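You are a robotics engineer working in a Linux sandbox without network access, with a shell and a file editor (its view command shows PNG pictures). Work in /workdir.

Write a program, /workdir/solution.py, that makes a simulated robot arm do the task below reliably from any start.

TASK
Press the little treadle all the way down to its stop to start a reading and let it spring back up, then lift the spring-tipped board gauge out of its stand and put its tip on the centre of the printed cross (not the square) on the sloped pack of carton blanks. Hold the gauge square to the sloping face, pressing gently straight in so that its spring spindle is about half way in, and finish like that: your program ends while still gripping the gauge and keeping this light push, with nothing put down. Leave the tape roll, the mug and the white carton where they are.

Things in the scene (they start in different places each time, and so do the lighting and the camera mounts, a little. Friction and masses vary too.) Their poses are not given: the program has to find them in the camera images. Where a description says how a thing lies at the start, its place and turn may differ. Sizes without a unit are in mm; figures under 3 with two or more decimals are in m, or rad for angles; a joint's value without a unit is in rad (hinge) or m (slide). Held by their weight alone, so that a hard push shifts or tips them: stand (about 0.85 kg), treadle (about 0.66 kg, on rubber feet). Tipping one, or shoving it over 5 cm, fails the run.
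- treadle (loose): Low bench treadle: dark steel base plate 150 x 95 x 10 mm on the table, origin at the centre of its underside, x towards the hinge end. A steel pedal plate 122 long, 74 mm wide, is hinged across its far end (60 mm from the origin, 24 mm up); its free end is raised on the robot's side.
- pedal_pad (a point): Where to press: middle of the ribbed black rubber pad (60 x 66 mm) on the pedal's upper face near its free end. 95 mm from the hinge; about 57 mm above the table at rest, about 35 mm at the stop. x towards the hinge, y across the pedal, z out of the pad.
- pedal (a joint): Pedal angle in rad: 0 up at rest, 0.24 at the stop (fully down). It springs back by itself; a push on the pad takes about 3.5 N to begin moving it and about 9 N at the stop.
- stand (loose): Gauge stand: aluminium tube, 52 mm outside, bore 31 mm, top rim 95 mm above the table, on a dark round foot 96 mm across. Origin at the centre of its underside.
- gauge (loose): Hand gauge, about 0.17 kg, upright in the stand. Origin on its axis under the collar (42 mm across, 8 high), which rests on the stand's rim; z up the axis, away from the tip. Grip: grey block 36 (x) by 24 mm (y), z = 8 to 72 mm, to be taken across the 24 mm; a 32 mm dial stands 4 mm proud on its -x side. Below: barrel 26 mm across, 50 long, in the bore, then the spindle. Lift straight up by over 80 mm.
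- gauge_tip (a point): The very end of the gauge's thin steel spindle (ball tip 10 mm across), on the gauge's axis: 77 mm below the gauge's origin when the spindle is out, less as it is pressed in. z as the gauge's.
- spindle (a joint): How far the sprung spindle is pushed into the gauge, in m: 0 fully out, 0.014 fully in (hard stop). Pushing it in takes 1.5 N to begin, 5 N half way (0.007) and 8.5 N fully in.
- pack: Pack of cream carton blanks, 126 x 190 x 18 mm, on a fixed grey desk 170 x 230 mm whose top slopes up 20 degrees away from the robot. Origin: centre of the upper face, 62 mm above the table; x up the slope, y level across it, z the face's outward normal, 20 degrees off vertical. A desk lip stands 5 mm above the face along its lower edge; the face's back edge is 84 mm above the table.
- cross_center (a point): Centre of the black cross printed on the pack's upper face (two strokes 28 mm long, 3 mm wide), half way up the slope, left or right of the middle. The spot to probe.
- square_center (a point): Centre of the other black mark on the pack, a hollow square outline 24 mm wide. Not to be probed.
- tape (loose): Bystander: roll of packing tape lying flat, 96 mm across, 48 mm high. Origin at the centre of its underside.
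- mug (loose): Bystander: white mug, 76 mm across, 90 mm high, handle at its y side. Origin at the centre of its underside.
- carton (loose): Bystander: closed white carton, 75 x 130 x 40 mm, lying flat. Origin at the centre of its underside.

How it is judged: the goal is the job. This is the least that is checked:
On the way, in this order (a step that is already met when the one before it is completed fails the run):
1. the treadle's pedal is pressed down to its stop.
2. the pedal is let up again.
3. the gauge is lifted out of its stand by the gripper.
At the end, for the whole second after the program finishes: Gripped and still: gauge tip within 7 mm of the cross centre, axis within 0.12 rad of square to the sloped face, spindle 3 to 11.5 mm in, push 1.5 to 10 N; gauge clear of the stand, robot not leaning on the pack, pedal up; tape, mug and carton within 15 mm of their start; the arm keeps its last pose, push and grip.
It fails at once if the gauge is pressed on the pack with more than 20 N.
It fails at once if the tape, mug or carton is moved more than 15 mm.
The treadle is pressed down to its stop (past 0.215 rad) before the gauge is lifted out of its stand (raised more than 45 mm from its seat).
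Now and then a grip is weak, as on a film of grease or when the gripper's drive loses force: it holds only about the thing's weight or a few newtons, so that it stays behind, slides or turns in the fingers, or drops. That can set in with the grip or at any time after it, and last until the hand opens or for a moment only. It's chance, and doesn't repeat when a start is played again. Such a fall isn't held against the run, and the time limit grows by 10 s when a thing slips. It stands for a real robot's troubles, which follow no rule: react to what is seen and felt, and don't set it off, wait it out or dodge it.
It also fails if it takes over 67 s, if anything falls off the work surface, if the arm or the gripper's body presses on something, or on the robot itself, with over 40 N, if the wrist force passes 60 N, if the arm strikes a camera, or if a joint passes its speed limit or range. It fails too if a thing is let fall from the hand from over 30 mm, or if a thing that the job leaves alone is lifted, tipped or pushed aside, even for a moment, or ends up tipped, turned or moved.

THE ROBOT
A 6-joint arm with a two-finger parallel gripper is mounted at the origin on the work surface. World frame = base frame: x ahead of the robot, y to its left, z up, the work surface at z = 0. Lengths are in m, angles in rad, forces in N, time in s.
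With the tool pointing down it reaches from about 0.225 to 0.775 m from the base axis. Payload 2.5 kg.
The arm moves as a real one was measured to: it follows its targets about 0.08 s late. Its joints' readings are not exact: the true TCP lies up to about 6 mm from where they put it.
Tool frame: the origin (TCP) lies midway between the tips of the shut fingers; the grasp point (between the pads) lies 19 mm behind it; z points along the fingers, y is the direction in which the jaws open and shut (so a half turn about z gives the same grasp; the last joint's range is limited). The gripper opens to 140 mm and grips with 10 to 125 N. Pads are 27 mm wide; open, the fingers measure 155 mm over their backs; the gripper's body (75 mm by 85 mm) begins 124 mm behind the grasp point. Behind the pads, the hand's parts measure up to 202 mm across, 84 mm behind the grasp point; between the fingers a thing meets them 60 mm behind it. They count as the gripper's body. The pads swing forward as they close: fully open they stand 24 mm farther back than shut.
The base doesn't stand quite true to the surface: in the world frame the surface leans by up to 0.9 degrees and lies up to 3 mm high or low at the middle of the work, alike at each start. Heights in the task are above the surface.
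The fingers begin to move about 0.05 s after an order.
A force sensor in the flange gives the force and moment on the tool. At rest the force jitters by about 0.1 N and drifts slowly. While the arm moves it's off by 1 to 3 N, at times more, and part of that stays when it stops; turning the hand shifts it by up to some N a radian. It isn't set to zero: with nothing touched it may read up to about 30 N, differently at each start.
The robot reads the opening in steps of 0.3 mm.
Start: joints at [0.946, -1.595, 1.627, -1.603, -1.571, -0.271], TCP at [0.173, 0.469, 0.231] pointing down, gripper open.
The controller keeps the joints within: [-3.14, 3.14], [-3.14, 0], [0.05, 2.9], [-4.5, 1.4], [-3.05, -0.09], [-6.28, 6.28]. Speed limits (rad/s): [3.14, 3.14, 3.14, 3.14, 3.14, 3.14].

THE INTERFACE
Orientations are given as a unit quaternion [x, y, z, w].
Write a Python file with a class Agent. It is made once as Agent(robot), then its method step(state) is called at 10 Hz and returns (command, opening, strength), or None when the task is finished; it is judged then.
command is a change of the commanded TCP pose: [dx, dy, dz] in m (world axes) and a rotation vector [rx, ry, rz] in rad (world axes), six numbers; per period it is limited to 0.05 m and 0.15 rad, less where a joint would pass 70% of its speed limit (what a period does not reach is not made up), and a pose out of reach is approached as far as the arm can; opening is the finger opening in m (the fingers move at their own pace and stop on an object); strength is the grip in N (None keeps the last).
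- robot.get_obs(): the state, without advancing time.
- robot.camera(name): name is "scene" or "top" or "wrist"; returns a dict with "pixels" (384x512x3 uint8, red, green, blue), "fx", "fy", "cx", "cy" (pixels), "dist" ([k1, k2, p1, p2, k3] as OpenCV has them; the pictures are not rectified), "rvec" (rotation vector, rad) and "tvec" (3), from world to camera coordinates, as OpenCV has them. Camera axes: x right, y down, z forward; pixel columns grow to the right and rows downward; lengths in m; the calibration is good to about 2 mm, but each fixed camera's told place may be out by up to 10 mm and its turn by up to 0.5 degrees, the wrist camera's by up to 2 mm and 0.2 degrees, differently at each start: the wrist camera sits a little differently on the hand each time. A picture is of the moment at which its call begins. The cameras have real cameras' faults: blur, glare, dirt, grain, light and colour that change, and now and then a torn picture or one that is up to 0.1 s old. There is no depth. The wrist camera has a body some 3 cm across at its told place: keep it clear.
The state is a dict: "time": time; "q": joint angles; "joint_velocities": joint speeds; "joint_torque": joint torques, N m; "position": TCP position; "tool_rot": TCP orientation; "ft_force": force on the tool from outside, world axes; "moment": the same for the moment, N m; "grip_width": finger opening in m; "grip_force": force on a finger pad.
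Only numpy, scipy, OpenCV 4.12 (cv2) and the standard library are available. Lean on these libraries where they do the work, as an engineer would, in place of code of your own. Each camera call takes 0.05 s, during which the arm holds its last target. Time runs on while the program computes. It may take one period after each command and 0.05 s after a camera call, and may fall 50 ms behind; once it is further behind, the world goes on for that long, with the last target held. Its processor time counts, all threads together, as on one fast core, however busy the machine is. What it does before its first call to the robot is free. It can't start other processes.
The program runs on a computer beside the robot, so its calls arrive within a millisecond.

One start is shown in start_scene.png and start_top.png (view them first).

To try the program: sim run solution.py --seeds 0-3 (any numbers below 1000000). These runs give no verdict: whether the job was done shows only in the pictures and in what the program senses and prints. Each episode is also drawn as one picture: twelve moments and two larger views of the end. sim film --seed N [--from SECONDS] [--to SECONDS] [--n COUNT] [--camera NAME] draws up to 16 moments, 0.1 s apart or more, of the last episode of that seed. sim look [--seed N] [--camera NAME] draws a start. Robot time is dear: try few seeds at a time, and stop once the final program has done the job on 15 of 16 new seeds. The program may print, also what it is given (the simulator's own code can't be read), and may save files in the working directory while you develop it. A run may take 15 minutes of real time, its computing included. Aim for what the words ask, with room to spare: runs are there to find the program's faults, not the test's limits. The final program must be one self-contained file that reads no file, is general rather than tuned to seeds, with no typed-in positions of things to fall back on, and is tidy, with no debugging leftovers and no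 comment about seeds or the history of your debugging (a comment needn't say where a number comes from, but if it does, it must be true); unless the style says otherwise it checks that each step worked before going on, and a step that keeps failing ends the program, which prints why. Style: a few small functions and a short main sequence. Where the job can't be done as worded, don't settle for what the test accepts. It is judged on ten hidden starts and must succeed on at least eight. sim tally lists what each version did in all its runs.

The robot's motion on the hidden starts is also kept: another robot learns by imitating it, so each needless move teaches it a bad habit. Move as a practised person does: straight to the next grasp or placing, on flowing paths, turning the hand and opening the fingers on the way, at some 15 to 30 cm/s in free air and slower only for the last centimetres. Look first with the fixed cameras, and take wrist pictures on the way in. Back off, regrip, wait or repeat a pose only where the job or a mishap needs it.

View /workdir/start_scene.png

View /workdir/start_top.png

```bash
cd /workdir; ls -la; sim --help; sim run --help; sim look --help; sim film --help; nproc; python3 -c "import cv2,scipy,numpy;print(cv2.__version__,scipy.__version__,numpy.__version__)"
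```

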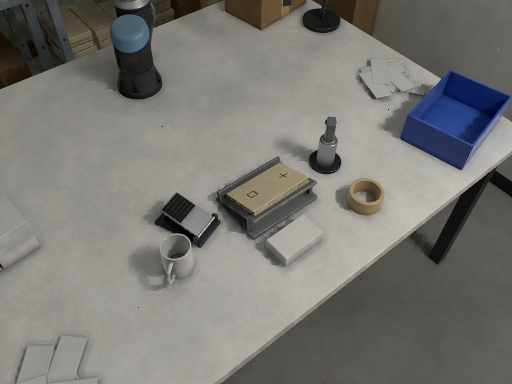

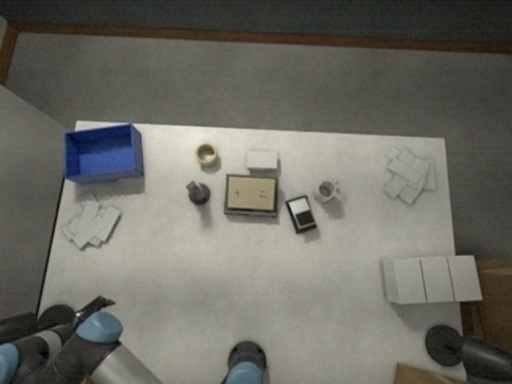

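```text
total 424
drwxr-xr-x  3 agent agent   4096 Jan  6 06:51 .
drwxr-xr-x 23 root  root    4096 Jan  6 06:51 ..
drwxr-xr-x  2 agent agent   4096 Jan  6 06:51 pics
-rw-r--r--  1 agent agent 201880 Jan  1  1970 start_scene.png
-rw-r--r--  1 agent agent 213536 Jan  1  1970 start_top.png
usage: sim [-h] {run,look,film,tally} ...

positional arguments:
  {run,look,film,tally}

options:
  -h, --help            show this help message and exit
usage: sim run [-h] [--seeds SEEDS] [--film] program

positional arguments:
  program

options:
  -h, --help     show this help message and exit
  --seeds SEEDS
  --film
usage: sim look [-h] [--seed SEED] [--camera CAMERA]

options:
  -h, --help       show this help message and exit
  --seed SEED
  --camera CAMERA
usage: sim film [-h] [--seed SEED] [--from START] [--to STOP] [--n N]
                [--camera CAMERA]

options:
  -h, --help       show this help message and exit
  --seed SEED
  --from START
  --to STOP
  --n N
  --camera CAMERA
4
4.12.0 1.16.1 2.3.5
```

```bash
cd /workdir; for s in 0 1 2; do sim look --seed $s; done; sim look --seed 0 --camera wrist; ls -la pics; sim tally; python3 -c "import matplotlib; print(matplotlib.__version__)"; pip list 2>/dev/null
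```

```text
picture: /workdir/pics/look_1.png
picture: /workdir/pics/look_2.png
picture: /workdir/pics/look_3.png
picture: /workdir/pics/look_4.png
total 996
drwxr-xr-x 2 agent agent   4096 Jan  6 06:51 .
drwxr-xr-x 3 agent agent   4096 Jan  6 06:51 ..
-rw-r--r-- 1 agent agent 338794 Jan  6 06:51 look_1.png
-rw-r--r-- 1 agent agent 204269 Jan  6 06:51 look_2.png
-rw-r--r-- 1 agent agent 192576 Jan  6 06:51 look_3.png
-rw-r--r-- 1 agent agent 266414 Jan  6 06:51 look_4.png
no runs yet
Traceback (most recent call last):
  File "<string>", line 1, in <module>
    import matplotlib; print(matplotlib.__version__)
    ^^^^^^^^^^^^^^^^^
ModuleNotFoundError: No module named 'matplotlib'
```

View /workdir/pics/look_1.png

View /workdir/pics/look_2.png

View /workdir/pics/look_3.png

View /workdir/pics/look_4.png

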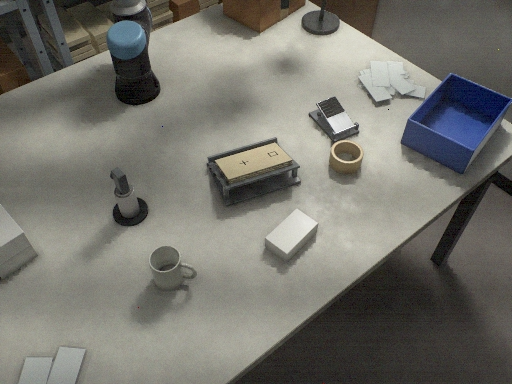

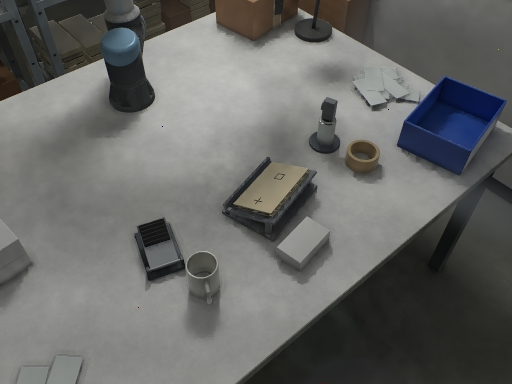

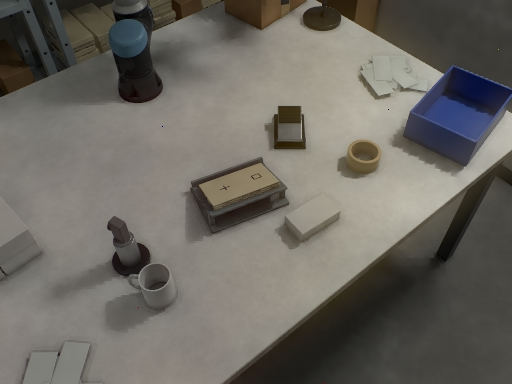

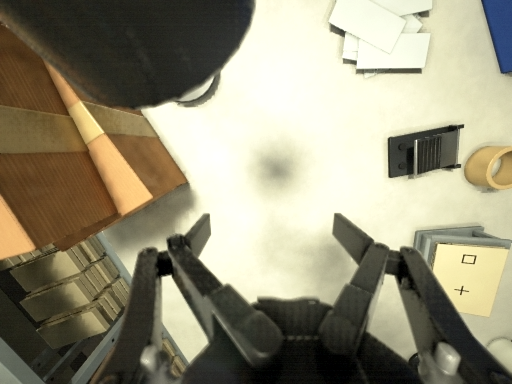

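```bash
mkdir -p /workdir/dev/d0; cd /workdir; cat > dev/grab.py <<'E'
import numpy as np, pickle, os, time
class Agent:
    def __init__(s, robot): s.r=robot
    def step(s, st):
        d={'st':st}
        for n in ('scene','top','wrist'):
            d[n]=[s.r.camera(n) for _ in range(2)]
        k=len(os.listdir('/workdir/dev/d0'))
        pickle.dump(d,open('/workdir/dev/d0/%d_%d.pkl'%(time.time()*1000,os.getpid()),'wb'))
        print(st)
        for n in ('scene','top','wrist'): print(n,{k:v for k,v in d[n][0].items() if k!='pixels'})
        return None
E
time sim run dev/grab.py --seeds 0-1; ls dev/d0 pics
```

```text
seed 0: ran (1.6 s)
  peaks (forces smoothed over 0.04 s; joint_speed as a share of its limit): {'wrist_N': 0.04, 'joint_speed': 0.0}
  printed:
    {'time': 0.0, 'q': array([ 0.945684, -1.594512,  1.627236, -1.603488, -1.5708  , -0.271344]), 'joint_velocities': array([ 4.47847219e-04, -1.82622348e-05, -8.85944132e-04, -1.19061794e-03,
           -3.13230888e-04, -1.66037032e-04]), 'joint_torque': array([-1.22647904e-01, -2.21967429e+01, -2.36926254e+01, -2.67827211e+00,
           -1.95167180e-02,  1.85306500e-02]), 'position': array([0.17322647, 0.46902442, 0.23118574]), 'tool_rot': array([ 8.20498393e-01,  5.71648831e-01, -1.46457311e-05,  7.08033103e-06]), 'ft_force': array([  8.97040722,  16.8856811 , -28.26084102]), 'moment': array([ 0.4221678 , -0.52804175, -0.1809826 ]), 'grip_force': 0.0, 'grip_width': 0.140112}
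    scene {'fx': 493.3333333333333, 'fy': 493.3333333333333, 'cx': 255.5, 'cy': 191.5, 'dist': array([0., 0., 0., 0., 0.]), 'rvec': array([ 2.24829315,  1.06411331, -0.38955698]), 'tvec': array([-0.40247195, -0.32770051,  1.69330962])}
    top {'fx': 279.75466666666665, 'fy': 279.584, 'cx': 256.57733333333334, 'cy': 195.42533333333333, 'dist': array([0., 0., 0., 0., 0.]), 'rvec': array([ 2.08761916, -2.14793399,  0.21718962]), 'tvec': array([-0.00169543,  0.66023829,  1.09411408])}
    wrist {'fx': 186.926392092257, 'fy': 186.51518945634265, 'cx': 258.93512355848435, 'cy': 195.07429983525535, 'dist': array([0., 0., 0., 0., 0.]), 'rvec': array([-2.84765552,  0.50989557,  0.06415938]), 'tvec': array([0.01338704, 0.45138667, 0.58601637])}
seed 1: ran (1.6 s)
  peaks (forces smoothed over 0.04 s; joint_speed as a share of its limit): {'wrist_N': 0.04, 'joint_speed': 0.0}
  printed:
    {'time': 0.0, 'q': array([ 0.945708, -1.594488,  1.6272  , -1.603512, -1.5708  , -0.271284]), 'joint_velocities': array([-0.00014245,  0.00039786, -0.00076004, -0.00087088,  0.00132939,
            0.00057878]), 'joint_torque': array([ -0.11260717, -22.25745914, -23.66970898,  -2.67139593,
             0.03164861,   0.04312769]), 'position': array([0.17322852, 0.46904701, 0.23119428]), 'tool_rot': array([8.20508683e-01, 5.71634062e-01, 2.34082004e-06, 1.12551295e-06]), 'ft_force': array([  2.4163579 , -16.35103752,  -7.2942777 ]), 'moment': array([-0.17745833,  0.06500392, -0.1969698 ]), 'grip_force': 0.0, 'grip_width': 0.140112}
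    scene {'fx': 493.3333333333333, 'fy': 493.3333333333333, 'cx': 255.5, 'cy': 191.5, 'dist': array([0., 0., 0., 0., 0.]), 'rvec': array([ 2.23187106,  1.03359236, -0.3861962 ]), 'tvec': array([-0.42082783, -0.32041984,  1.67331075])}
    top {'fx': 279.75466666666665, 'fy': 279.584, 'cx': 256.57733333333334, 'cy': 195.42533333333333, 'dist': array([0., 0., 0., 0., 0.]), 'rvec': array([ 2.06597814, -2.15270773,  0.2164759 ]), 'tvec': array([0.02619264, 0.65039807, 1.11086851])}
    wrist {'fx': 186.926392092257, 'fy': 186.51518945634265, 'cx': 258.93512355848435, 'cy': 195.07429983525535, 'dist': array([0., 0., 0., 0., 0.]), 'rvec': array([-2.84765552,  0.50989557,  0.06415938]), 'tvec': array([0.01338709, 0.45138699, 0.58601512])}
2 run
dev/d0:
1799218329592_1117.pkl
1799218329657_1118.pkl

pics:
look_1.png
look_2.png
look_3.png
look_4.png

real	0m4.508s
user	0m0.024s
sys	0m0.008s
```

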